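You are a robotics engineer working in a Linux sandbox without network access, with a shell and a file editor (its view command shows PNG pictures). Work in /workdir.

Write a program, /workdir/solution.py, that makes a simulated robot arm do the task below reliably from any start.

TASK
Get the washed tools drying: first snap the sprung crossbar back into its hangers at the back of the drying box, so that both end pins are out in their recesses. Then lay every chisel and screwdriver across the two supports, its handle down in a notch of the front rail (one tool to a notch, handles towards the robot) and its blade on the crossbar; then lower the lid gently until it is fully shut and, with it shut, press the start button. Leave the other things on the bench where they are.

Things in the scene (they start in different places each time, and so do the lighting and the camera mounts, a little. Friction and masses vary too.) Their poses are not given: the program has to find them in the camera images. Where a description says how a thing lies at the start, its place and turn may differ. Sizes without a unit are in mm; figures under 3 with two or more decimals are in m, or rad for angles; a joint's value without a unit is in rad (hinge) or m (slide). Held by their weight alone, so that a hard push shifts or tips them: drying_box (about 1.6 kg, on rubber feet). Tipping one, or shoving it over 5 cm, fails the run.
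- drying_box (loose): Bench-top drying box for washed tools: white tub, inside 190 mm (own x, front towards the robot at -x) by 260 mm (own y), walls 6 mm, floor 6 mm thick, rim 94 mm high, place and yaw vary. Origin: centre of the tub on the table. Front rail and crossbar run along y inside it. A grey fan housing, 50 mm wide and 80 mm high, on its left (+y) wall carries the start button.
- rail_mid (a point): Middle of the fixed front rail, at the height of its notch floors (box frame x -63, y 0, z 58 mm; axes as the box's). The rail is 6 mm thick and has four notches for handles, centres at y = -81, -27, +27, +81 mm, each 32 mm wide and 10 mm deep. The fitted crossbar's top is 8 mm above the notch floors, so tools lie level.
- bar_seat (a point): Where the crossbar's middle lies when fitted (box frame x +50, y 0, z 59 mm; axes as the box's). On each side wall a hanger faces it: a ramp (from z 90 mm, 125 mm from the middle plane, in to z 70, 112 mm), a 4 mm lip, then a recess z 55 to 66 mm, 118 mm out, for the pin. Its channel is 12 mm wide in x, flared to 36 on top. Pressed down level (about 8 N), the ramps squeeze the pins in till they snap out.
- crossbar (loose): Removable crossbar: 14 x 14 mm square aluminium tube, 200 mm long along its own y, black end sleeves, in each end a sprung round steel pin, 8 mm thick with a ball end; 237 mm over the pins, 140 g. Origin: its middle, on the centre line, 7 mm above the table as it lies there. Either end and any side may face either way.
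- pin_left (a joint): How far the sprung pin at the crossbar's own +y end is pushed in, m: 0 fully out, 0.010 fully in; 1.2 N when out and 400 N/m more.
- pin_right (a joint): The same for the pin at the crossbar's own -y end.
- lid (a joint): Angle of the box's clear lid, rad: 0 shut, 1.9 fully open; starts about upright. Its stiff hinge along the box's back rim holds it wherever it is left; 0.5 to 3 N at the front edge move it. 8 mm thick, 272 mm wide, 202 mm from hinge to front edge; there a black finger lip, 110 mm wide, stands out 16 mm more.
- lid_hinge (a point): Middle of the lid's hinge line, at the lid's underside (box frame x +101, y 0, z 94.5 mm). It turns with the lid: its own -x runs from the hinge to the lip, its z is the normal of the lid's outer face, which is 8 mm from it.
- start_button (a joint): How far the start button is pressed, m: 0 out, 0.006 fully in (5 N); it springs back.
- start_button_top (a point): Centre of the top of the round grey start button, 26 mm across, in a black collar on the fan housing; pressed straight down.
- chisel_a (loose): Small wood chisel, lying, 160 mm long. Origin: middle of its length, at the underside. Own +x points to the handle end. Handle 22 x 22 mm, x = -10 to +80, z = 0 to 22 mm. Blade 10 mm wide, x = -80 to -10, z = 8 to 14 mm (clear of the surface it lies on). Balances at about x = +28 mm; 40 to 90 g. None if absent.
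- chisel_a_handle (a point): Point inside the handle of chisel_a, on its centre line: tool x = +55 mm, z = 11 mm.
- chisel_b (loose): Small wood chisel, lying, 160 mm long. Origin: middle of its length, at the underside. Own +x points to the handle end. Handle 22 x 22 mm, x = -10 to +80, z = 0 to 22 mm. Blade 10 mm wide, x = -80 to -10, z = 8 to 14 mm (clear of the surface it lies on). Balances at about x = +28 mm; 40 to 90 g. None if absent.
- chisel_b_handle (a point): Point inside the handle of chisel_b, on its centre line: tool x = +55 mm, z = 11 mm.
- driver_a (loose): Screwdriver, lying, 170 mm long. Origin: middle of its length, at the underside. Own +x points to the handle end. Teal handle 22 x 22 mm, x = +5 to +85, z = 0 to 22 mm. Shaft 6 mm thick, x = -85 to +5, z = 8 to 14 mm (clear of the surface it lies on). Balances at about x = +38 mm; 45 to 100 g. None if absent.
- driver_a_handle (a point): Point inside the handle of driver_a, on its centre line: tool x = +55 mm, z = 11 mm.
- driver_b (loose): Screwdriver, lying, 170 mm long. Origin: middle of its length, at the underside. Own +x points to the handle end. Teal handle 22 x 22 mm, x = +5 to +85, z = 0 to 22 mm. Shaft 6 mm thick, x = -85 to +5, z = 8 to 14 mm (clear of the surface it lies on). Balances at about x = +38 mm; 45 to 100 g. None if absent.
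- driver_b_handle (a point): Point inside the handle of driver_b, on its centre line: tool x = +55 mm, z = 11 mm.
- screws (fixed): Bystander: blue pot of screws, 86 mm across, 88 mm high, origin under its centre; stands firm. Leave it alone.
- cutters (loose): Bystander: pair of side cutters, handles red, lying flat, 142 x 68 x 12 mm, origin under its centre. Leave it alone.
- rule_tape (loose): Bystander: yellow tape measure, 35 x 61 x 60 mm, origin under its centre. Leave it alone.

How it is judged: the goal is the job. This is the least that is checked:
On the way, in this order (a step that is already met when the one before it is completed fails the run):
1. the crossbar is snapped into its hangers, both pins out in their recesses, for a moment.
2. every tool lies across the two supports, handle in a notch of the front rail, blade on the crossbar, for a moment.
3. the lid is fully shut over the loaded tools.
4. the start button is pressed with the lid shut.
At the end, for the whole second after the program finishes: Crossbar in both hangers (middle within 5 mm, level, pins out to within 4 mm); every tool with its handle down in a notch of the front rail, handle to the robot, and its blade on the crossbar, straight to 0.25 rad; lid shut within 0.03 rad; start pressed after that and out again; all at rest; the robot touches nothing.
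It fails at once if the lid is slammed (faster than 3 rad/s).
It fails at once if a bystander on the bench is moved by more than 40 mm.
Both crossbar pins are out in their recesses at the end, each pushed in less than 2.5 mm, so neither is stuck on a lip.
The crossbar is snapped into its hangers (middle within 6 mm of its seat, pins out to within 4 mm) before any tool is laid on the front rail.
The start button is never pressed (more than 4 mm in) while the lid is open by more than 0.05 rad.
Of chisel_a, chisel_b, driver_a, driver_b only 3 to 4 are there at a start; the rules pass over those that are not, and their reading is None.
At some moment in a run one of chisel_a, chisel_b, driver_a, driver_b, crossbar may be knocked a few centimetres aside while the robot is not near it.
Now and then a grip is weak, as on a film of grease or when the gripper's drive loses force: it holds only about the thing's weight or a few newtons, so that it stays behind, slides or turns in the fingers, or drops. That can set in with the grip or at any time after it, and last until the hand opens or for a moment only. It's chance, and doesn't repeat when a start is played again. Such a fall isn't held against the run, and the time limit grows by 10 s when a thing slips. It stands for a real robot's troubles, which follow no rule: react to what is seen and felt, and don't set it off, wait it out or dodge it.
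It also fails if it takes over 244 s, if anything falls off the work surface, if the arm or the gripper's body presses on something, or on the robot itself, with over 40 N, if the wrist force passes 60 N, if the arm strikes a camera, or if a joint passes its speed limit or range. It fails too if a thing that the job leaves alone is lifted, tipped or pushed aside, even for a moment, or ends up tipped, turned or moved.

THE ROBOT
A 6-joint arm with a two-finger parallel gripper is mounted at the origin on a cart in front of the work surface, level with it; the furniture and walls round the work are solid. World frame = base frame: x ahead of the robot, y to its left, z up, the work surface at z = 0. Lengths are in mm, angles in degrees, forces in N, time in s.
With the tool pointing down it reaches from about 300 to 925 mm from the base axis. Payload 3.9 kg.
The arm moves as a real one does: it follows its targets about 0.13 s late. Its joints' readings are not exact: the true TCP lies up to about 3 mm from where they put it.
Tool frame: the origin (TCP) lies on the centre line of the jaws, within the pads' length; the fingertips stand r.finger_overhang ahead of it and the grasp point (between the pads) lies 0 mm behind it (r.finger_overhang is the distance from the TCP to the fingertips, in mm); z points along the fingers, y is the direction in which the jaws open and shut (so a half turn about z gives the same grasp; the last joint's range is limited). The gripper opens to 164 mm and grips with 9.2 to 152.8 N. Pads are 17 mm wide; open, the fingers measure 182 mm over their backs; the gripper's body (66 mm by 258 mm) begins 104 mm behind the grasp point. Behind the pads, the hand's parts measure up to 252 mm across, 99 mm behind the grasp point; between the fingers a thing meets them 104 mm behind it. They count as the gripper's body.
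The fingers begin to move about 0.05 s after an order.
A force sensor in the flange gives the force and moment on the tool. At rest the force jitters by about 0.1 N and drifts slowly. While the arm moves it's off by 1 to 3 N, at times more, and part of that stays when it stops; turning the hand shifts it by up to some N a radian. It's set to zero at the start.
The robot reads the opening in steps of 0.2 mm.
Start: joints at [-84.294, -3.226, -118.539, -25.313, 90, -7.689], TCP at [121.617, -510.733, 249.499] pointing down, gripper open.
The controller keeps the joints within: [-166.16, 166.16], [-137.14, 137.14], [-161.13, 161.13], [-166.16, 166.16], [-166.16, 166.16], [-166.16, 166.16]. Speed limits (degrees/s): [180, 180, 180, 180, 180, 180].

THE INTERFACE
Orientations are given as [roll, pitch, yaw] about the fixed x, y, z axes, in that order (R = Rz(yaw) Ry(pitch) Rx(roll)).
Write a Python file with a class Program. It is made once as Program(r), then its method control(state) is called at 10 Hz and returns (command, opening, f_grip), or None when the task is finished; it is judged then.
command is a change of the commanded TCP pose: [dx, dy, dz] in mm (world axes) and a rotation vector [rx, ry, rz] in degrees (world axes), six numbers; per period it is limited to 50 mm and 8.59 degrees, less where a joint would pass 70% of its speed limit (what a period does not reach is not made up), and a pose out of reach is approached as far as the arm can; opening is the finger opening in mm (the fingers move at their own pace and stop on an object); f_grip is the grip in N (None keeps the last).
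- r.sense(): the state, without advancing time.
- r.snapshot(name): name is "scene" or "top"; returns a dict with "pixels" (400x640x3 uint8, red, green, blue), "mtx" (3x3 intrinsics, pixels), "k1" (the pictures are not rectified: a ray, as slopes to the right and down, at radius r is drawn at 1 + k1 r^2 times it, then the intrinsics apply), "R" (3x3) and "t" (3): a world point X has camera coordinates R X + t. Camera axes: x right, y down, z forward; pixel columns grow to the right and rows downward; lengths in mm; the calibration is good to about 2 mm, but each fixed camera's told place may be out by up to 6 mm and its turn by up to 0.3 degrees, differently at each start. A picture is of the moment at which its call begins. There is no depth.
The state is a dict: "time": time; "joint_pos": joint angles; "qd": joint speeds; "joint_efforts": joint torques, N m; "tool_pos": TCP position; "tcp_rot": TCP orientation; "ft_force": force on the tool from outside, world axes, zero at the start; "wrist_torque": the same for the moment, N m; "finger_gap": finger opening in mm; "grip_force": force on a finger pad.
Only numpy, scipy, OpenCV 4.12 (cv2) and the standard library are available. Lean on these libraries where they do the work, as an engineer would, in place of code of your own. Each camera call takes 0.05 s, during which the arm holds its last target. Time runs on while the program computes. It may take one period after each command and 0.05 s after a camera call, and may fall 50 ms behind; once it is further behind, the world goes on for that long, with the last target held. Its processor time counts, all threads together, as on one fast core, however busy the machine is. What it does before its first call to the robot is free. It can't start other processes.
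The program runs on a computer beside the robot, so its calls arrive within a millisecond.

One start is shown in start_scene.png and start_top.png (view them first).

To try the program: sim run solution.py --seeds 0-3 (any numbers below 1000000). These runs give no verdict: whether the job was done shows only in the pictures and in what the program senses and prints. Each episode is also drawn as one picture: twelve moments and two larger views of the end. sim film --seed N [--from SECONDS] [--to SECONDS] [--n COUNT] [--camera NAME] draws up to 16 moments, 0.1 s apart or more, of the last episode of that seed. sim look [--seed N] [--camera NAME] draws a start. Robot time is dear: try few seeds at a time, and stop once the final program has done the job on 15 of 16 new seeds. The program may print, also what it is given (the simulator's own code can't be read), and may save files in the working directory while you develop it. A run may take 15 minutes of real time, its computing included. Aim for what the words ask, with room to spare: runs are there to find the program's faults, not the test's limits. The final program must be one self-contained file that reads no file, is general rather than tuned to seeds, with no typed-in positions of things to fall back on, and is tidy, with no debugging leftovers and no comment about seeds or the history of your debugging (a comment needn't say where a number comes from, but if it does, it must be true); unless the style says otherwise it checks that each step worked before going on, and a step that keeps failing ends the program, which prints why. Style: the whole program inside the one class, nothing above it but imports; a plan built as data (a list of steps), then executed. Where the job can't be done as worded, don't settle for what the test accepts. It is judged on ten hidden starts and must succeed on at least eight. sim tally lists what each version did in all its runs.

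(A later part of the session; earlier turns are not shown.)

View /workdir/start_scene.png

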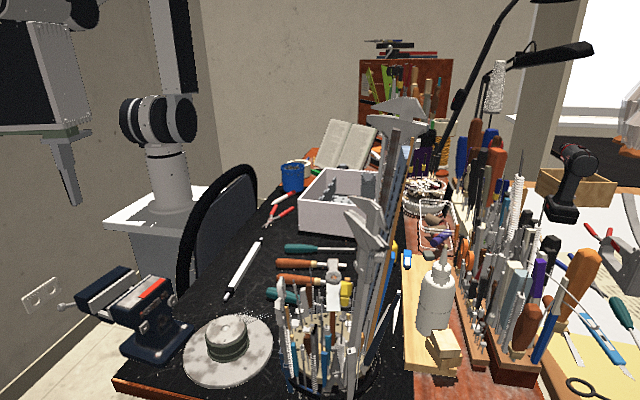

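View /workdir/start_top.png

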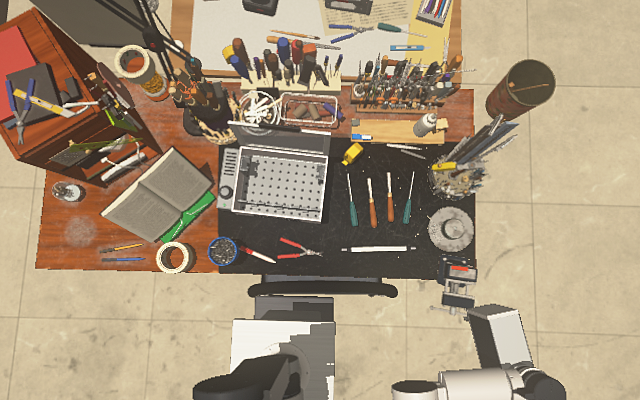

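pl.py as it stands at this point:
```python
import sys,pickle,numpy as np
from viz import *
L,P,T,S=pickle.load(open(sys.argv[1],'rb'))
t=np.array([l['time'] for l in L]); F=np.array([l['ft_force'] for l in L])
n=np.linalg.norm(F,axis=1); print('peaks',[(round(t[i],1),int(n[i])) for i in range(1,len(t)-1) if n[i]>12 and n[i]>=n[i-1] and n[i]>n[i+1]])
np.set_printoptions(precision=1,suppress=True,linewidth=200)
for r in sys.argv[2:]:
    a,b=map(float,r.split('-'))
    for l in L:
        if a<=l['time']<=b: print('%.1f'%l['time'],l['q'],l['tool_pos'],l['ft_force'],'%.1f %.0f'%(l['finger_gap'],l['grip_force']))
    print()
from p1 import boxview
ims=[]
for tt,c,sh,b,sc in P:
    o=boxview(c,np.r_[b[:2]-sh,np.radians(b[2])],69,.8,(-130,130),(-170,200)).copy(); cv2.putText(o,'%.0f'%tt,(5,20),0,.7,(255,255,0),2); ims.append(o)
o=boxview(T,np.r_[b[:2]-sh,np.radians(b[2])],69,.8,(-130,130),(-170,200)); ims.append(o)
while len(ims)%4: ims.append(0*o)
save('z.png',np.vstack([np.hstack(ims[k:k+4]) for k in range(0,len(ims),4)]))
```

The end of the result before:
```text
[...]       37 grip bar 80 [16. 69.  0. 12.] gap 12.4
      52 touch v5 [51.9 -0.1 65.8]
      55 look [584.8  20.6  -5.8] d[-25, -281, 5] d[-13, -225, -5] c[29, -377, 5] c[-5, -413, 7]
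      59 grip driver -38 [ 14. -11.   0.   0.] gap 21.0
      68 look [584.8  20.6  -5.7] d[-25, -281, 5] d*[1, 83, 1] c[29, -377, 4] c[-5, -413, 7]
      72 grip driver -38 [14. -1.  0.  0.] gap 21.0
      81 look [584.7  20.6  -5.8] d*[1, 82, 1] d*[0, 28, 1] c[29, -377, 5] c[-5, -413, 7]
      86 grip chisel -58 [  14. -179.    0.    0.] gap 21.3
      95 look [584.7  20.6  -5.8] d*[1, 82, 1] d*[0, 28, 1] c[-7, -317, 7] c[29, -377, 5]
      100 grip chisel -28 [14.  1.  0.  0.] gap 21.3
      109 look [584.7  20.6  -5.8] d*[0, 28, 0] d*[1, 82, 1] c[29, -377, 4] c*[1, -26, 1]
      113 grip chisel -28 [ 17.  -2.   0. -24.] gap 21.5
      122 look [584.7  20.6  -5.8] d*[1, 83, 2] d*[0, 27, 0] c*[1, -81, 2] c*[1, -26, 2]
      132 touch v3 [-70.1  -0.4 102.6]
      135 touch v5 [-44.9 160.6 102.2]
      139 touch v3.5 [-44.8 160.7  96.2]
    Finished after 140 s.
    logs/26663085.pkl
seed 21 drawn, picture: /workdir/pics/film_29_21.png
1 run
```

```bash
cd /workdir; sim film --seed 21 --from 23 --to 32 --n 12 --camera scene; python3 pl.py logs/26663085.pkl 28.3-31 | cut -c1-120
```

```text
picture: /workdir/pics/part_0_21.png
peaks [(np.float64(12.6), 13), (np.float64(28.2), 25), (np.float64(29.7), 21), (np.float64(51.6), 17)]
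28.3 [ 425.7 -155.4  132.3  -90.     0.    42. ] [ 426.3 -155.6  131.9] [1.2 0.7 5.1] 12.8 90
28.4 [ 425.7 -155.4  132.3  -90.     0.    42. ] [ 425.9 -155.7  133.6] [0.6 0.3 4.3] 12.8 90
28.5 [ 425.7 -155.4  132.3  -90.     0.    42. ] [ 425.7 -155.7  134.1] [0.5 0.1 3.7] 12.8 90
28.6 [ 425.7 -155.4  133.7  -90.     0.    42. ] [ 425.7 -155.6  134.5] [0.6 0.  3.3] 12.8 90
28.7 [ 425.7 -155.4  135.1  -90.     0.    42. ] [ 425.5 -155.7  135.6] [0.6 0.3 2.6] 12.8 90
28.8 [ 425.7 -155.4  136.6  -90.     0.    42. ] [ 425.5 -155.8  137. ] [0.8 0.3 1.8] 12.8 90
28.9 [ 425.7 -155.4  138.   -90.     0.    42. ] [ 425.5 -155.7  138.5] [0.3 1.  1.1] 12.8 90
29.0 [ 425.5 -155.3  138.   -90.     0.    42. ] [ 425.5 -155.7  139.7] [ 1.   1.  -0.5] 12.8 90
29.1 [ 425.3 -155.2  138.   -90.     0.    42. ] [ 425.2 -155.6  140.1] [ 0.5  0.9 -0.6] 12.8 90
29.2 [ 425.2 -155.1  138.   -90.     0.    42. ] [ 425.2 -155.6  140.3] [ 0.4  1.1 -0.8] 12.8 90
29.3 [ 425. -155.  138.  -90.    0.   42.] [ 425.3 -155.6  140.5] [ 0.7  1.  -0.7] 12.8 90
29.4 [ 425.  -155.   134.6  -90.     0.    42. ] [ 425.3 -155.6  140.4] [0.7 1.6 0. ] 12.8 90
29.5 [ 425.  -155.   127.7  -90.     0.    42. ] [ 425.6 -155.8  138. ] [0.2 1.9 4.4] 12.8 90
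29.6 [ 425.  -155.   120.8  -90.     0.    42. ] [ 425.9 -155.2  132.3] [0.6 3.1 8.1] 12.8 90
29.7 [ 425.8 -154.8  132.4  -90.     0.    42. ] [ 426.7 -155.5  129. ] [-2.6  0.9 21.2] 12.8 90
29.8 [ 425.8 -154.8  132.4  -90.     0.    42. ] [ 426.2 -154.9  131.8] [0.9 0.3 5.4] 12.8 90
29.9 [ 425.8 -154.8  132.4  -90.     0.    42. ] [ 426.  -155.2  133.7] [0.7 0.3 4.4] 12.8 90
30.0 [ 425.8 -154.8  132.4  -90.     0.    42. ] [ 425.8 -155.1  134.2] [0.5 0.6 3.7] 12.8 90
30.1 [ 425.8 -154.8  132.4  -90.     0.    42. ] [ 425.6 -155.2  134.3] [0.3 1.5 0.7] 16.1 0
30.2 [ 425.8 -154.8  132.4  -90.     0.    42. ] [ 425.4 -155.   134.3] [0.5 1.7 0.9] 26.5 0
30.3 [ 425.8 -154.8  132.4  -90.     0.    42. ] [ 425.5 -155.   134.4] [0.7 1.3 0.9] 28.4 0
30.4 [ 425.8 -154.8  132.4  -90.     0.    42. ] [ 425.6 -155.1  134.5] [0.4 1.4 0.8] 28.9 0
30.5 [ 425.8 -154.8  133.8  -90.     0.    42. ] [ 425.6 -155.2  134.8] [0.6 1.5 0.6] 28.9 0
30.6 [ 425.8 -154.8  135.2  -90.     0.    42. ] [ 425.6 -155.2  135.9] [0.3 1.3 0.6] 28.9 0
30.7 [ 425.8 -154.8  136.6  -90.     0.    42. ] [ 425.7 -155.2  137.2] [0.5 1.2 0.6] 28.9 0
30.8 [ 425.8 -154.8  138.   -90.     0.    42. ] [ 425.7 -155.2  138.7] [0.8 1.  0.5] 28.9 0
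30.9 [ 422.9 -157.9  139.8  -88.4    0.    41.2] [ 425.6 -155.5  140.3] [1.  1.5 0.4] 28.9 0
```

View /workdir/pics/part_0_21.png

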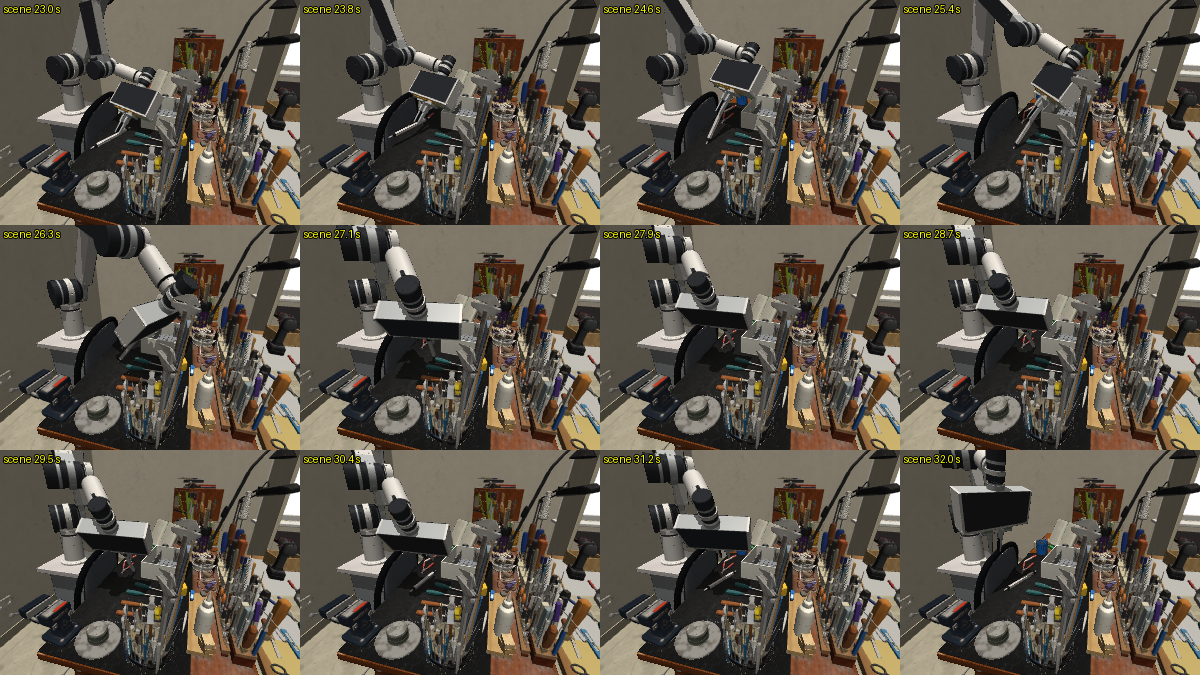

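```bash
cd /workdir; sed -n 1,470p solution.py
```

```bash
cd /workdir; sed -n 470,760p solution.py; awk 'length>120' solution.py | wc -l
```

```text
from collections import deque, namedtuple
from functools import partial
from itertools import product

import cv2
import numpy as np
from scipy import ndimage, optimize
from scipy.spatial.transform import Rotation


class Program:
    """Fits the crossbar, loads the tools, shuts the lid and starts the dryer.

    Lengths are in mm and angles in degrees. A place on the bench is (x, y, heading). A hand pose is
    (x, y, z, yaw, roll, pitch): pointing down, turned by yaw, then rolled about the line of a thing
    between the jaws, then pitched about the jaw axis. Motions are generators that yield one command
    per control period.
    """

    class Fault(Exception):
        """An attempt at a step went wrong."""

    Step = namedtuple("Step", "name action tries")
    # A tool's heading runs from handle to blade; spans and points are measured along it from the middle.
    Shape = namedtuple("Shape", "half_length thickness handle colour_mid balance blade_width")
    Part = namedtuple("Part", "kind place flat notch")
    Grasp = namedtuple("Grasp", "cost pose along width opening")

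    SHAPES = {
        "chisel": Shape(80, 22, (-80, 10), -41, -28, 10),
        "driver": Shape(85, 22, (-85, -5), -45, -38, 6),
        "bar": Shape(118.5, 14, (-100, 100), 0, 0, 8),
    }

    # The drying box, in its own frame.
    RIM_Z, FLOOR_Z, INNER_X, INNER_Y, WALL = 94, 6, 95, 130, 6
    NOTCHES, RAIL_X, TOOL_Z = (81, 27, -27, -81), -63, 69
    SEAT_X, SEAT_Z, RAMP_Z = 50, 59, 81.5
    HINGE, LID_LENGTH, LID_THICKNESS, LID_WIDE_OPEN = (101, 94.5), 218, 8, 107
    HOUSING_Y, BUTTON_Z = 161, 103

    # The robot.
    PERIOD, PAD_WIDTH, FINGER_THICKNESS = 0.1, 17, 9
    WRIST_BACK, WRIST_LINK, WRIST_OFFSET, LAST_JOINT_LIMIT = 294.3, 222.7, 70.2, 162
    SPEED, TURN_SPEED, BUMP_FORCE = 330, 75, 15
    CARRY_SPEED, CARRY_BUMP_FORCE = 170, 8  # a thing that swings down in the fingers must not shove the box
    CARRY_Z, TIP_GAP = 138, 3.5

    # The workplace: the area searched in the pictures, where the hand waits and turns, and the fixed
    # furniture within its reach, as blocks (arguments of `block`) and posts (x, y, radius, height).
    AREA_X, AREA_Y, MAT_BACK, CELL = (290, 770), (-490, 250), 720, 2.0
    PARK, HUBS = (260, -330, 240), ((470, -250), (450, -120))
    BLOCKS = (
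        ((0, 0, 0), (232, 287), (-243, 150), (0, 162)),  # chair back
        ((0, -243, -90), (0, 200), (232, 287), (-200, 0), 45, 162),  # its sloping shoulder
        ((0, 0, 0), (210, 375), (-590, -460), (0, 125)),  # vice
    )
    POSTS = (
        (618, -512, 76, 160), (675, -530, 58, 420),  # tool caddy
        (765, -410, 30, 190),  # glue bottle
        (0, 0, 125, 340),  # the robot's own base
    )
    CLUTTER_HEIGHT, CLUTTER_MARGIN = 65, 3

    def __init__(self, r):
        self.r = r
        self.overhang = r.finger_overhang
        self.cells = self.grid(np.arange(*self.AREA_X, self.CELL), np.arange(*self.AREA_Y, self.CELL))
        self.state = r.sense()
        self.pose = np.r_[self.state["tool_pos"], self.state["tcp_rot"][2], 0, 0]
        self.opening, self.grip = 0, 25
        self.camera_shift, self.height_error = np.zeros(2), 0.0
        self.camera = self.image = self.empty_box = self.box = self.button = self.clutter = None
        self.tools, self.bar, self.held = [], None, None
        self.failed_spots = []  # where a grasp was blocked or missed since the last good one
        self.tool_count, self.just_looked, self.bar_misplaced = 0, False, False
        self.commands = self.execute(self.make_plan())

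    def control(self, state):
        self.state = state
        return next(self.commands, None)

    # ------------------------------------------------------------------ plan

    def make_plan(self):
        return [
            self.Step("survey the bench", self.survey, 3),
            self.Step("register the box by touch", self.register_box, 2),
            self.Step("open the lid wide", self.open_lid, 2),
            self.Step("fit the crossbar", self.fit_bar, 6),
            *[self.Step(f"load tool {n}", partial(self.load_tools, n), 6) for n in range(1, len(self.NOTCHES) + 1)],
            self.Step("shut the lid", self.shut_lid, 2),
            self.Step("press start", self.press_start, 3),
        ]

    def execute(self, plan):
        """Runs the steps in turn. Each checks its own result and raises Fault to be tried again."""
        for step in plan:
            for _ in range(step.tries):
                try:
                    yield from step.action()
                    break
                except self.Fault as fault:
                    print(f"{self.state['time']:.0f} s, {step.name}: {fault}")
                    yield from self.recover()
            else:
                print(f"Stopping: could not {step.name} in {step.tries} tries.")
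                return
        print(f"Finished after {self.state['time']:.0f} s.")

    def recover(self):
        """Lifts the hand clear, and returns anything still held to the mat."""
        self.just_looked = False
        try:
            yield from self.rise()
            if self.held:
                yield from self.set_aside()
        except self.Fault as fault:
            print(f"while recovering: {fault}")
            yield from self.release()

    # ----------------------------------------------------------------- steps

    def survey(self):
        yield from self.wait(0.2)
        self.take_picture()
        self.box = self.find_box()
        self.button = self.find_button()
        self.tool_count = len(self.find_tools())
        if not 3 <= self.tool_count <= len(self.NOTCHES):
            raise self.Fault(f"{self.tool_count} tools in view")

    def register_box(self):
        """Touches two walls and the rim, to take out the errors of the camera's mount and the arm's height."""
        search, z = 17, self.RIM_Z - 12 + self.overhang
        side = -self.INNER_Y + self.FINGER_THICKNESS
        front = -self.INNER_X + self.PAD_WIDTH / 2
        self.opening = 0
        corner = self.box_pose(front + search, side + search + 20, z)
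        yield from self.travel(self.above(corner))
        error = np.zeros(2)
        for axis, wall in ((1, side), (0, front)):
            start = np.array([front + search, side + search + 20])
            start[axis] = wall + search
            yield from self.move([self.box_pose(*start, z)], 150)
            felt = yield from self.touch(self.box_vector(*-np.eye(2)[axis]), 2 * search, 10, 2.5)
            if felt is None:
                raise self.Fault("a wall of the box is not where it was seen")
            error[axis] = self.to_frame(self.box, felt[:2])[axis] - wall
            yield from self.move([self.box_pose(*start, z)], 150)
        shift = self.box_vector(*error)[:2]
        self.camera_shift += shift
        self.box[:2] += shift

        rim = self.RIM_Z + self.overhang
        yield from self.move([self.shifted(self.pose, [0, 0, 22])], 150)
        yield from self.move([self.box_pose(-self.INNER_X - self.WALL / 2, side + 40, rim + 7)], 150)
        felt = yield from self.touch([0, 0, -1], 14, 4, 2.5)
        if felt is None:
            raise self.Fault("the rim is not at its height")
        self.height_error += felt[2] - rim
        self.pose[2] -= felt[2] - rim
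        yield from self.rise()

    def open_lid(self):
        """Pushes the lid back to just short of its stop, which makes room for the hand over the hangers."""
        reach = 180
        tip_z = self.HINGE[1] + reach
        end = self.HINGE[0] + reach * np.tan(np.radians(self.LID_WIDE_OPEN - 90)) - self.PAD_WIDTH / 2
        front = self.box_pose(20, 0, tip_z + self.overhang)
        yield from self.move([front])
        yield from self.move([self.box_pose(end, 0, front[2])], 90, limit=10)
        yield from self.move([front])

    def fit_bar(self):
        yield from self.look(for_bar=True)
        if self.bar_misplaced or not (self.bar and self.over_hangers(self.bar)):
            grasp, goal = yield from self.find_job(self.plan_bar, for_bar=True)
            yield from self.pick(self.bar, grasp)
            self.bar_misplaced = False
            yield from self.travel(self.above(goal))
            yield from self.lay(goal)
        yield from self.press_bar_home()

    def press_bar_home(self):
        """Presses the bar through the lips with spread fingers, and checks the height at which it stops."""
        top = self.SEAT_Z + self.SHAPES["bar"].thickness / 2 + self.overhang
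        self.opening = 150
        start = self.box_pose(self.SEAT_X, 0, top + 40)
        yield from self.travel(self.above(start))
        yield from self.move([start], 100)
        felt = yield from self.touch([0, 0, -1], 33, 15, 22)
        if felt is None:
            felt = yield from self.touch([0, 0, -1], 12, 5, 14)
        yield from self.rise()
        if felt is None or felt[2] > top + 3:
            self.bar_misplaced = True
            raise self.Fault("the crossbar was not felt at the height of its seat")

    def load_tools(self, wanted):
        """Brings the number of tools lying in notches up to `wanted`, or all there are."""
        if not self.just_looked:
            yield from self.look()
        while self.loaded() < min(wanted, self.tool_count):
            before = self.loaded()
            tool, grasp, goal = yield from self.find_job(self.plan_tool, for_bar=False)
            yield from self.pick(tool, grasp)
            beside = self.shifted(goal, self.box_vector(0, -190 - self.to_frame(self.box, goal[:2])[1]))
            yield from self.travel(self.above(beside), self.above(goal))
            yield from self.lay(goal)
            yield from self.look()
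            if self.loaded() <= before:
                raise self.Fault("the tool is not lying in its notch")

    def loaded(self):
        return len({tool.notch for tool in self.tools} - {None})

    def shut_lid(self):
        """Reaches behind the lid and walks it down with the fingertips until it is felt to meet the rim."""
        def on_lid(angle, reach=180):
            x, z = self.turn([-reach, self.LID_THICKNESS], -angle) + self.HINGE
            return self.box_pose(x + self.PAD_WIDTH / 2, 0, z + self.overhang)

        self.opening = 0
        behind = self.box_pose(self.HINGE[0] + 103, 0, on_lid(90)[2])
        over = self.shifted(behind, [0, 0, 65])
        yield from self.travel(self.box_pose(0, 0, over[2]))
        yield from self.move([over])
        yield from self.move([behind], 150)
        yield from self.move([on_lid(a) for a in np.linspace(90, 1.6, 30)], 100, limit=14)
        felt = yield from self.touch([0, 0, -1], 9, 3, 5)
        yield from self.rise()
        if felt is None or felt[2] > on_lid(0.8)[2]:
            raise self.Fault("the lid did not come down on the rim")

    def press_start(self):
        """Feels for the button's top, then pushes until it has given way and is solid."""
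        start = self.box_pose(*self.button, self.BUTTON_Z + 6 + self.overhang)
        yield from self.move([self.above(start)])
        yield from self.move([start], 80)
        top = yield from self.touch([0, 0, -1], 12, 5, 1.2)
        bottom = None if top is None else (yield from self.touch([0, 0, -1], 12, 3.5, 7.5))
        yield from self.move([self.shifted(start, [0, 0, 70])], 150)
        yield from self.wait(0.5)
        if bottom is None or top[2] - bottom[2] < 3.5:
            raise self.Fault("the button did not go in")

    # -------------------------------------------------------------- handling

    def pick(self, part, grasp):
        """Takes a part that lies flat on the mat, and lifts it."""
        self.opening = grasp.opening
        yield from self.travel(self.above(grasp.pose))
        yield from self.move([self.backed_off(grasp.pose, 24)], 200)
        self.failed_spots.append(grasp.pose[:2])
        yield from self.move([grasp.pose], 30, limit=7)
        if not (yield from self.close_on(part, grasp)):
            raise self.Fault(f"missed the {part.kind}")
        self.failed_spots.clear()
        yield from self.rise(130)

    def close_on(self, part, grasp):
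        off_balance = abs(grasp.along - self.SHAPES[part.kind].balance)
        self.opening, self.grip = 0, min(25 + off_balance + 25 * (part.kind == "bar"), 130)
        yield from self.wait_for_fingers()
        if not self.jaws_empty(grasp) and self.state["finger_gap"] < grasp.width + 8:
            self.held = part, grasp
        else:
            self.opening = grasp.opening
            yield from self.wait_for_fingers()
        return self.held is not None

    def jaws_empty(self, grasp):
        return self.state["finger_gap"] < grasp.width - 4.5

    def lay(self, goal):
        """Lowers the held part to `goal` or onto whatever it meets close above that, and lets go."""
        yield from self.move([self.shifted(goal, [0, 0, 22])], 80)
        yield from self.touch([0, 0, -1], 22, 18, 6)
        yield from self.release()
        yield from self.move([self.backed_off(self.pose, 30)], 150)
        yield from self.rise()

    def release(self):
        self.opening = self.state["finger_gap"] + 16
        self.held = None
        yield from self.wait_for_fingers()

    def find_job(self, planner, for_bar):
        """Returns what `planner` proposes, first rearranging things for as long as it finds nothing."""
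        for _ in range(4):
            parts = [p for p in ([self.bar] if for_bar else self.tools) if p and p.notch is None]
            if not parts:
                raise self.Fault("what is to be picked up is not in view")
            astray = [part for part in parts if not part.flat]
            job = None if astray else planner()
            if job:
                return job
            yield from self.make_graspable(astray or parts)
            yield from self.look(for_bar)
        raise self.Fault("no room for a grasp")

    def make_graspable(self, parts):
        """Moves one of the parts to a better place: held in any way that is possible, or else pushed."""
        options = [(grasp, part) for part in parts if part.flat for grasp in self.grasps(part, any_hold=True)[:8]]
        for grasp, part in sorted(options, key=lambda option: option[0].cost):
            if self.clear_place(part, grasp) is not None:
                yield from self.pick(part, grasp)
                break
        for part in parts:
            if not part.flat and not self.held:
                yield from self.fish_out(part)
        if self.held:
            yield from self.set_aside()
            return
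        for part in parts:
            push = self.plan_push(part)
            if push:
                yield from self.nudge(*push)
                return
        raise self.Fault(f"no way to get hold of the {parts[0].kind}")

    def nudge(self, start, end):
        self.opening = 0
        yield from self.travel(self.above(start))
        yield from self.wait_for_fingers()
        yield from self.move([self.backed_off(start, 24)], 100, limit=7)
        yield from self.move([start], 20, limit=6)
        yield from self.move([end], 35, limit=9)
        yield from self.rise(100)

    def fish_out(self, part):
        """Grasps a part at an unknown height by closing the jaws at steps along the camera's ray to it."""
        shape = self.SHAPES[part.kind]
        seen = np.r_[self.from_frame(part.place, [shape.colour_mid, 0]), self.TOOL_Z]
        floor = (self.FLOOR_Z if self.box_distance(seen[:2]) < 0 else 0) + shape.thickness / 2
        obstacles, supported = self.obstacles(without=part), False
        levels = np.linspace(self.RIM_Z + shape.thickness / 2, floor, 6)
        for z in levels:
            trial = part._replace(place=part.place + np.r_[self.along_ray(seen, z) - seen[:2], 0])
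            line = self.centre_line(part.kind, trial.place)
            below = np.c_[line, np.full(len(line), z - shape.thickness / 2 - 12)]
            supported = supported or z == levels[-1] or self.distance(below, obstacles).min() < 3
            grasps = self.grasps(trial, z=z, ignore=part, near=self.pose) if supported else []
            if not grasps:
                continue
            grasp = grasps[0]
            self.opening = grasp.opening
            start = self.backed_off(grasp.pose, 16)
            if (self.pose[2] > self.CARRY_Z - 1 or abs(start[3] - self.pose[3]) > 1
                    or self.clearance(np.linspace(self.pose, start, 12), grasp.opening, obstacles).min() < 2):
                yield from self.travel(self.backed_off(grasp.pose, self.CARRY_Z - z))
            yield from self.move([start], 60, limit=7)
            yield from self.move([grasp.pose], 20, limit=6)
            if (yield from self.close_on(part, grasp)):
                yield from self.rise(50)
                return

    def set_aside(self):
        goal = self.clear_place(*self.held)
        if goal is None:
            raise self.Fault("no clear place on the mat")
        yield from self.travel(self.above(goal))
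        yield from self.move([self.shifted(goal, [0, 0, 45])], 70)
        yield from self.touch([0, 0, -1], 44, 25, 10)
        yield from self.release()
        yield from self.rise()

    # -------------------------------------------------------- grasp planning

    def grasps(self, part, any_hold=False, z=None, ignore=None, near=None):
        """Grasps of a part with room for the hand, best first. `z` is the height of its centre line."""
        shape = self.SHAPES[part.kind]
        rolls, pitches = [0], [0, 12, -12, 24, -24]
        if part.kind == "bar":
            holds = [(s, shape.thickness) for s in np.arange(-90, 91, 10)]
        else:
            holds = [(shape.balance + s, shape.thickness) for s in (0, -10, 12, 24)]
        if any_hold:
            pitches += [34, -34, 42, -42]
            if part.kind != "bar":
                rolls += [16, -16]
                holds += [(s, shape.thickness) for s in (-58, 9 - shape.half_length, shape.handle[1] - 7)]
                holds += [(s, shape.blade_width) for s in (28, 50, shape.half_length - 10)]
        if z is None:
            z = shape.thickness / 2
        else:
            rolls, pitches = [0, 12, -12, 22, -22], [0, 20, -20]
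            holds += [] if part.kind == "bar" else [(-60, shape.thickness), (-72, shape.thickness)]

        found = []
        for (along, width), roll, pitch, half_turns in product(holds, rolls, pitches, range(-2, 2)):
            if abs(roll) > 1.6 * width or np.hypot(roll, pitch) > 42:
                continue
            height = z - shape.thickness / 2 + self.grasp_height(pitch) + abs(roll) / 3
            pose = np.r_[self.from_frame(part.place, [along, 0]), z, part.place[2] % 180 + 180 * half_turns, roll, pitch]
            pose = self.backed_off(pose, height - z)
            cost = 0.5 * abs(along - shape.balance) + 0.6 * abs(pitch) + 2 * abs(roll)
            if near is not None:
                cost += 0.1 * np.abs(pose - near)[3:].sum()
            found.append(self.Grasp(cost, pose, along, width, 0))
        found = [g for g, ok in zip(found, self.turnable([g.pose for g in found]))
                 if ok and all(np.linalg.norm(g.pose[:2] - spot) > 8 for spot in self.failed_spots)]
        if not found:
            return []

        obstacles = self.obstacles(without=ignore or part)
        poses = np.array([g.pose for g in found])
        lifted = np.array([self.backed_off(pose, 60) for pose in poses])
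        widths = np.array([g.width for g in found])
        closing = np.minimum(self.clearance(poses, widths + 6, obstacles) + 2, self.clearance(lifted, widths + 22, obstacles))
        usable = []
        for play, surcharge in ((22, 0), (12, 12)):
            room = np.minimum(self.clearance(poses, widths + play, obstacles), closing)
            usable += [g._replace(cost=g.cost + surcharge + self.tightness(d), opening=g.width + play)
                       for g, d in zip(found, room) if d > 2]
        return sorted(usable, key=lambda g: g.cost)

    def grasp_height(self, pitch):
        """Height of the TCP over a surface that the fingertips' lowest edge just clears."""
        pitch = np.radians(abs(pitch))
        return self.TIP_GAP + self.overhang * np.cos(pitch) + self.PAD_WIDTH / 2 * np.sin(pitch)

    @staticmethod
    def tightness(room):
        return 5 * max(0, 9 - room)

    def goal_poses(self, part, grasp, place, z, roll=0):
        """The hand poses, a whole turn apart, that put a part held by `grasp` at `place` and height `z`."""
        yaw = (grasp.pose[3] + place[2] - part.place[2]) % 360
        above_line = grasp.pose[2] - self.SHAPES[part.kind].thickness / 2
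        if not part.flat:
            above_line = self.grasp_height(grasp.pose[5]) - 4
        centre = np.r_[self.from_frame(place, [grasp.along, 0]), z]
        return [self.backed_off(np.r_[centre, y, grasp.pose[4] + roll, grasp.pose[5]], above_line)
                for y in (yaw, yaw - 360)]

    def best_job(self, jobs):
        """The cheapest of the jobs (cost, part, grasp, goal) whose goal the hand can take up."""
        jobs = [job for job, ok in zip(jobs, self.turnable([job[3] for job in jobs])) if ok]
        if not jobs:
            return None
        room = self.clearance([job[3] for job in jobs], np.array([job[2].width + 16 for job in jobs]), self.fixtures())
        costs = [cost + self.tightness(d) + 0.05 * abs(goal[3] - grasp.pose[3]) + 0.05 * abs(goal[3])
                 if d > 2 else np.inf for (cost, _, grasp, goal), d in zip(jobs, room)]
        return jobs[np.argmin(costs)][1:] if min(costs) < np.inf else None

    def plan_bar(self):
        """A grasp and the pose that lays the bar on the ramps, rolled so that the hand misses the lid."""
        jobs = []
        for grasp, end, roll in product(self.grasps(self.bar)[:60], (90, -90), (0, 12, -12, 19, -19, 25, -25)):
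            place = np.r_[self.from_frame(self.box, [self.SEAT_X, 0]), self.box[2] + end]
            jobs += [(grasp.cost + 0.3 * abs(roll), self.bar, grasp, goal)
                     for goal in self.goal_poses(self.bar, grasp, place, self.RAMP_Z, roll)]
        job = self.best_job(jobs)
        return job and job[1:]

    def plan_tool(self):
        """The next tool, its grasp and its goal: nearest tool to farthest notch, so none is carried over another."""
        loose = [t for t in self.tools if t.notch is None]
        notch = next(y for y in self.NOTCHES if y not in [t.notch for t in self.tools])
        place = np.r_[self.from_frame(self.box, [0, notch]), self.box[2]]
        for tool in sorted(loose, key=lambda t: self.box_distance(t.place[:2])):
            job = self.best_job([(grasp.cost, tool, grasp, goal) for grasp in self.grasps(tool)
                                 for goal in self.goal_poses(tool, grasp, place, self.TOOL_Z + 0.5)])
            if job:
                return job
        return None

    def clear_place(self, part, grasp):
```

```text
    def clear_place(self, part, grasp):
        """The hand pose that lays the held part on open mat, where a plain upright grasp will take it again."""
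        shape = self.SHAPES[part.kind]
        obstacles = self.obstacles(without=part)
        headings = np.arange(-180, 180, 15) if part.kind == "bar" else np.arange(-105, 106, 15)
        places = np.array(list(product(np.arange(380, 650, 15), np.arange(-400, -100, 15), headings)), float)
        outline = self.part_outline(part.kind)
        points = places[:, None, :2] + self.turn(outline[None], places[:, None, 2])
        on_mat = self.map_distance(points).min(1) > 8
        places, points = places[on_mat], points[on_mat]
        room = self.distance(np.dstack([points, np.full(points.shape[:2], 10)]), obstacles).min(1)
        effort = 0.02 * np.linalg.norm(places - part.place, axis=1) - np.minimum(room, 25)
        places = places[[i for i in np.argsort(effort) if room[i] > 8][:400]]
        for batch in np.array_split(places, 8):
            if not len(batch):
                break
            z = shape.thickness / 2
            goals = np.array([g for place in batch for g in self.goal_poses(part, grasp, place, z)])
            again = np.repeat([np.r_[self.from_frame(place, [shape.balance, 0]), self.grasp_height(0), place[2], 0, 0]
                               for place in batch], 2, axis=0)
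            good = (self.turnable(goals) & (self.clearance(goals, grasp.width + 16, obstacles) > 5)
                    & (self.clearance(again, shape.thickness + 22, obstacles) > 8))
            if good.any():
                return goals[good][0]
        return None

    def pushes(self, shape):
        """Possible pushes in a part's own frame: the fingers' start and end, and the part's place afterwards."""
        finger, gap = self.FINGER_THICKNESS, 8
        for distance, sign in product((25, 45, 65), (1, -1)):
            # Pushed at its balance a rod slides; pushed near one end it turns about a point in the other half.
            for end in (0, -1, 1):
                along, pivot = shape.balance + end * shape.half_length * np.array([0.5, -0.45])
                angle = np.degrees(np.arctan(sign * distance / (along - pivot))) if end else 0
                slide = [pivot, 0] - self.turn([pivot, 0], angle) if end else [0, sign * distance]
                contact = -(shape.thickness if along < shape.handle[1] else shape.blade_width) / 2 - finger
                yield (along, sign * (contact - gap)), (along, sign * (contact + distance)), np.r_[slide, angle]
            contact = -shape.half_length - finger
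            for across in (0, 6, -6):
                yield (sign * (contact - gap), across), (sign * (contact + distance), across), np.r_[sign * distance, 0, 0]

    def plan_push(self, part):
        """Start and end poses of a push, with shut fingers, that leaves a part where it can be grasped."""
        shape = self.SHAPES[part.kind]
        floor = 0 if part.flat else self.FLOOR_Z
        z = floor + shape.thickness / 2
        place = part.place if part.flat else np.r_[self.along_ray(np.r_[part.place[:2], self.TOOL_Z], z), part.place[2]]
        obstacles = self.obstacles(without=part)

        def room(at):
            line = self.centre_line(part.kind, at)
            return self.distance(np.c_[line, np.full(len(line), z)], obstacles).min(), self.map_distance(line).min()

        needed = np.minimum(np.array(room(place)) - 2, (10, 18))
        for start, end, change in self.pushes(shape):
            after = np.r_[self.from_frame(place, change[:2]), place[2] + change[2]]
            if any((room(at) < needed).any() for at in np.linspace(place, after, 4)[1:]):
                continue
            line = self.from_frame(place, np.linspace(start, end, 5))
            for yaw, pitch in product(place[2] % 90 - np.array([0, 90]), (0, 20, -20)):
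                poses = np.array([np.r_[point, floor + self.grasp_height(pitch), yaw, 0, pitch] for point in line])
                if self.turnable(poses).all() and self.clearance(poses, 0, obstacles).min() > 3:
                    if self.grasps(part._replace(place=after), any_hold=part.kind != "bar",
                                   z=None if part.flat else z, ignore=part):
                        return poses[0], poses[-1]
                    break
        return None

    # ------------------------------------------------------- collision model

    def rotations(self, poses):
        angles = np.atleast_2d(poses)[:, 3:]
        return Rotation.from_euler("ZXY", angles, degrees=True) * Rotation.from_euler("x", 180, degrees=True)

    def wrist(self, poses):
        """Hand axes, wrist centre, base angle and the axis of the arm's parallel joints for each pose."""
        axes = self.rotations(poses).as_matrix()
        centre = poses[:, :3] - self.WRIST_BACK * axes[:, :, 2]
        radius = np.maximum(np.hypot(centre[:, 0], centre[:, 1]), self.WRIST_OFFSET)
        base = np.arctan2(centre[:, 1], centre[:, 0]) - np.arcsin(self.WRIST_OFFSET / radius)
        return axes, centre, np.degrees(base), np.c_[-np.sin(base), np.cos(base), 0 * base]

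    def turnable(self, poses):
        """Whether the last joint stays within its range at each pose."""
        poses = np.array(poses).reshape(-1, 6)
        if not len(poses):
            return np.zeros(0, bool)
        axes, _, base, normal = self.wrist(poses)
        side = -np.einsum("ni,nij->nj", normal, axes)
        upright = base - poses[:, 3]
        angle = upright + self.wrap(np.degrees(np.arctan2(side[:, 0], side[:, 1])) - upright)
        return np.abs(angle) < self.LAST_JOINT_LIMIT

    def clearance(self, poses, opening, obstacles, carried=None):
        """The least distance from fingers, body, wrist and carried points to the obstacles, for each pose."""
        poses = np.array(poses).reshape(-1, 6)
        axes, centre, _, normal = self.wrist(poses)
        finger = np.array([(x * half, y * thick, self.overhang - back)
                           for back, half, thick in ((0, 8.5, 9), (14, 8.5, 10), (40, 10, 12), (70, 13, 15))
                           for x, y in product((-1, 0, 1), (0, 1))])
        fingers = finger + np.multiply.outer(np.broadcast_to(opening, len(poses)) / 2, [[0, 1, 0]])
        body = np.array([*product((-33, 33), np.linspace(-129, 129, 11), [-102]),
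                         *product([0], np.linspace(-126, 126, 7), [-99]),
                         *product((-33, 33), (-129, -43, 43, 129), (-170, -238))])
        rigid = body if carried is None else np.vstack([body, carried])
        local = np.hstack([fingers, fingers * [1, -1, 1], np.broadcast_to(rigid, (len(poses), *rigid.shape))])
        hand = poses[:, None, :3] + local @ axes.transpose(0, 2, 1)
        link = np.cross(axes[:, :, 2], normal)
        joint = centre - self.WRIST_LINK * link / np.linalg.norm(link, axis=1, keepdims=True)
        wrist = np.stack([centre, (centre + joint) / 2, joint, joint - 55 * normal, joint - 110 * normal], axis=1)
        # The tub's thin walls could pass between the body's points, so for the body the tub counts as solid.
        casing = hand[:, 2 * len(finger):2 * len(finger) + len(body)]
        over_tub = np.maximum(self.box_distance(casing[..., :2]) - 13, casing[..., 2] - self.RIM_Z - 5)
        return np.min([self.distance(hand, obstacles).min(1), self.distance(wrist, obstacles).min(1) - 52, over_tub.min(1)], axis=0)

    def distance(self, points, obstacles):
        """Distance of points to the nearest obstacle or unnamed thing on the bench."""
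        nearest = np.hypot(self.map_distance(points[..., :2]), np.maximum(points[..., 2] - self.CLUTTER_HEIGHT, 0))
        flat = points.reshape(-1, 3).astype(np.float32)
        for centre, axes, half, radius in obstacles:
            beyond = np.maximum(np.abs(axes.T @ (flat - centre).T) - half, 0)
            outside = np.hypot(np.maximum(np.hypot(beyond[0], beyond[1]) - radius, 0), beyond[2])
            nearest = np.minimum(nearest, outside.reshape(nearest.shape))
        return nearest

    def map_distance(self, points):
        index = (points - self.cells[0, 0]) / self.CELL
        return ndimage.map_coordinates(self.clutter, np.moveaxis(index, -1, 0), order=0, mode="nearest")

    def block(self, place, xs, ys, zs, tilt=0, pivot_z=0, radius=0):
        """An obstacle: a block in the frame `place`, tilted about that frame's y axis, its sides grown by `radius`."""
        axes = Rotation.from_euler("ZY", [place[2], tilt], degrees=True).as_matrix()
        ranges = np.array([xs, ys, zs], float)
        centre = np.r_[place[:2], pivot_z] + axes @ ranges.mean(1)
        return np.float32(centre), np.float32(axes), np.float32(np.diff(ranges) / 2), radius

    def fixtures(self):
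        """The furniture, and the box with its lid wide open."""
        x, y, wall = self.INNER_X, self.INNER_Y, self.WALL
        length, width, height = (-x - wall, x + wall), (-y - wall, y + wall), (0, self.RIM_Z)
        box = [((-x - wall, -x), width, height), ((x, x + wall), width, height),
               (length, (-y - wall, -y), height), (length, (y, y + 56), height),
               ((self.RAIL_X - 3, self.RAIL_X + 3), width, (0, 68)),
               ((28, 72), (-y, -104), (0, 90)), ((28, 72), (104, y), (0, 90))]
        hinge = np.r_[self.from_frame(self.box, [self.HINGE[0], 0]), self.box[2]]
        return [*[self.block(*arguments) for arguments in self.BLOCKS],
                *[self.block((px, py, 0), (0, 0), (0, 0), (0, top), radius=r) for px, py, r, top in self.POSTS],
                *[self.block(self.box, *ranges) for ranges in box],
                self.block(hinge, (-self.LID_LENGTH, 0), width, (0, 25), self.LID_WIDE_OPEN, self.HINGE[1])]

    def obstacles(self, without=None):
        blocks = self.fixtures()
        for part in [*self.tools, self.bar]:
            if part is not None and part is not without:
                shape = self.SHAPES[part.kind]
                z = shape.thickness / 2 if part.flat else self.SEAT_Z if part.kind == "bar" else self.TOOL_Z
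                for span, half in ((shape.handle, shape.thickness / 2), ((-shape.half_length, shape.half_length), shape.blade_width / 2)):
                    blocks.append(self.block(part.place, span, (-half, half), (0, z + half)))
        return blocks

    def part_outline(self, kind):
        shape = self.SHAPES[kind]
        along = np.linspace(-shape.half_length, shape.half_length, 12)
        half = np.where(along <= shape.handle[1], shape.thickness, shape.blade_width) / 2
        return np.vstack([np.c_[along, half], np.c_[along, -half]])

    def carried_points(self):
        """The outline of the held part's underside, in the hand's frame."""
        if not self.held:
            return None
        part, grasp = self.held
        outline = self.from_frame(part.place, self.part_outline(part.kind)) - grasp.pose[:2]
        return self.rotations(grasp.pose)[0].inv().apply(np.c_[outline, np.full(len(outline), -16)])

    # ---------------------------------------------------------------- motion

    def tcp(self):
        return self.state["tool_pos"] - [0, 0, self.height_error]

    def command(self, pose):
        """One control period that brings the commanded pose to `pose`."""
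        turn = (self.rotations(pose) * self.rotations(self.pose).inv()).as_rotvec(degrees=True)[0]
        change = np.r_[pose[:3] - self.pose[:3], turn]
        self.pose = np.array(pose, float)
        yield change, self.opening, self.grip
        if self.held and self.jaws_empty(self.held[1]):
            kind, self.held = self.held[0].kind, None
            raise self.Fault(f"the {kind} slipped out of the fingers")

    def wait(self, seconds):
        for _ in range(round(seconds / self.PERIOD)):
            yield from self.command(self.pose)

    def wait_for_fingers(self):
        yield from self.wait(0.2)
        for _ in range(20):
            gap = self.state["finger_gap"]
            yield from self.wait(self.PERIOD)
            if abs(self.state["finger_gap"] - gap) < 0.5:
                return

    def move(self, waypoints, speed=SPEED, limit=BUMP_FORCE):
        """Follows a path with eased ends and rounded corners. A sudden push of over `limit` newtons stops it."""
        if self.held:
            speed, limit = min(speed, self.CARRY_SPEED), min(limit, self.CARRY_BUMP_FORCE)
        path = np.array([self.pose, *waypoints])
        legs = np.diff(path, axis=0)
        times = np.maximum(np.linalg.norm(legs[:, :3], axis=1) / speed, np.linalg.norm(legs[:, 3:], axis=1) / self.TURN_SPEED)
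        times = np.r_[0, np.cumsum(times + 1e-6)]
        ticks = np.linspace(0, times[-1], int(np.ceil(times[-1] / self.PERIOD)) + 1)
        ease = 4 if speed > 150 else 2
        samples = np.column_stack([np.interp(ticks, times, column) for column in path.T])
        samples = np.pad(samples, ((ease - 2, ease - 1), (0, 0)), mode="edge")
        recent = deque(maxlen=4)
        for i in range(len(samples) - ease + 1):
            recent.append(self.state["ft_force"])
            yield from self.command(samples[i:i + ease].mean(0))
            push = self.state["ft_force"] - recent[0]
            if np.linalg.norm(push) > limit:
                yield from self.command(np.r_[self.tcp() + 2 * push / np.linalg.norm(push), self.pose[3:]])
                yield from self.wait(0.3)
                raise self.Fault(f"bumped into something at {self.tcp().round()}")

    def touch(self, direction, distance, speed, force):
        """Creeps along `direction`. At a resistance of `force` it backs off and returns where that was felt."""
        direction = np.array(direction, float)
        yield from self.wait(0.3)
        unloaded = self.state["ft_force"]
        count = int(np.ceil(distance / speed / self.PERIOD))
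        for i in range(count + 2):
            yield from self.command(self.shifted(self.pose, direction * distance / count * (i < count)))
            if (unloaded - self.state["ft_force"]) @ direction > force:
                felt = self.tcp()
                yield from self.command(self.shifted(self.pose, direction * ((felt - self.pose[:3]) @ direction - 3)))
                yield from self.wait(0.2)
                return felt
        return None

    def rise(self, speed=220):
        if self.pose[2] < self.CARRY_Z - 1:
            yield from self.move([self.above(self.pose)], speed, limit=2 * self.BUMP_FORCE)

    def travel(self, goal, *beyond):
        """Goes to `goal` and on through `beyond`: straight if that is clear, else turning over open mat."""
        yield from self.rise()
        z = max(self.pose[2], goal[2])
        routes = [[goal]]
        routes += [[np.r_[hub, z, goal[3:]], goal] for hub in self.HUBS]
        routes += [[np.r_[hub, z, self.pose[3:]], np.r_[hub, z, goal[3:]], goal] for hub in self.HUBS]
        if self.clutter is not None:
            obstacles, carried = self.fixtures(), self.carried_points()
            rooms = []
            for route in routes:
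                poses = np.vstack([np.linspace(a, b, 14) for a, b in zip([self.pose, *route], route)])
                room = self.clearance(poses, self.opening, obstacles, carried)
                rooms.append(room.min())
                if room.min() >= min(18, room[0] - 2, room[-1] - 2):
                    break
            routes = [routes[np.argmax(rooms)]]
        self.just_looked = False
        yield from self.move([*routes[0], *beyond])

    def above(self, pose):
        return np.r_[pose[:2], max(pose[2], self.CARRY_Z), pose[3:]]

    @staticmethod
    def shifted(pose, vector):
        return pose + np.r_[vector, 0, 0, 0]

    def backed_off(self, pose, distance):
        """The pose moved up, square to the held thing's line and to the jaw axis."""
        roll = np.radians(pose[4])
        return self.shifted(pose, distance * np.r_[self.turn([0, -np.sin(roll)], pose[3]), np.cos(roll)])

    # -------------------------------------------------------------- geometry

    @staticmethod
    def wrap(angle):
        return (angle + 180) % 360 - 180

    @staticmethod
    def turn(points, angle):
        points, angle = np.asarray(points, float), np.radians(angle)
        x, y = points[..., 0], points[..., 1]
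        return np.stack([x * np.cos(angle) - y * np.sin(angle), x * np.sin(angle) + y * np.cos(angle)], axis=-1)

    @staticmethod
    def grid(xs, ys):
        return np.stack(np.meshgrid(xs, ys, indexing="ij"), axis=-1)

    def from_frame(self, place, points):
10
```

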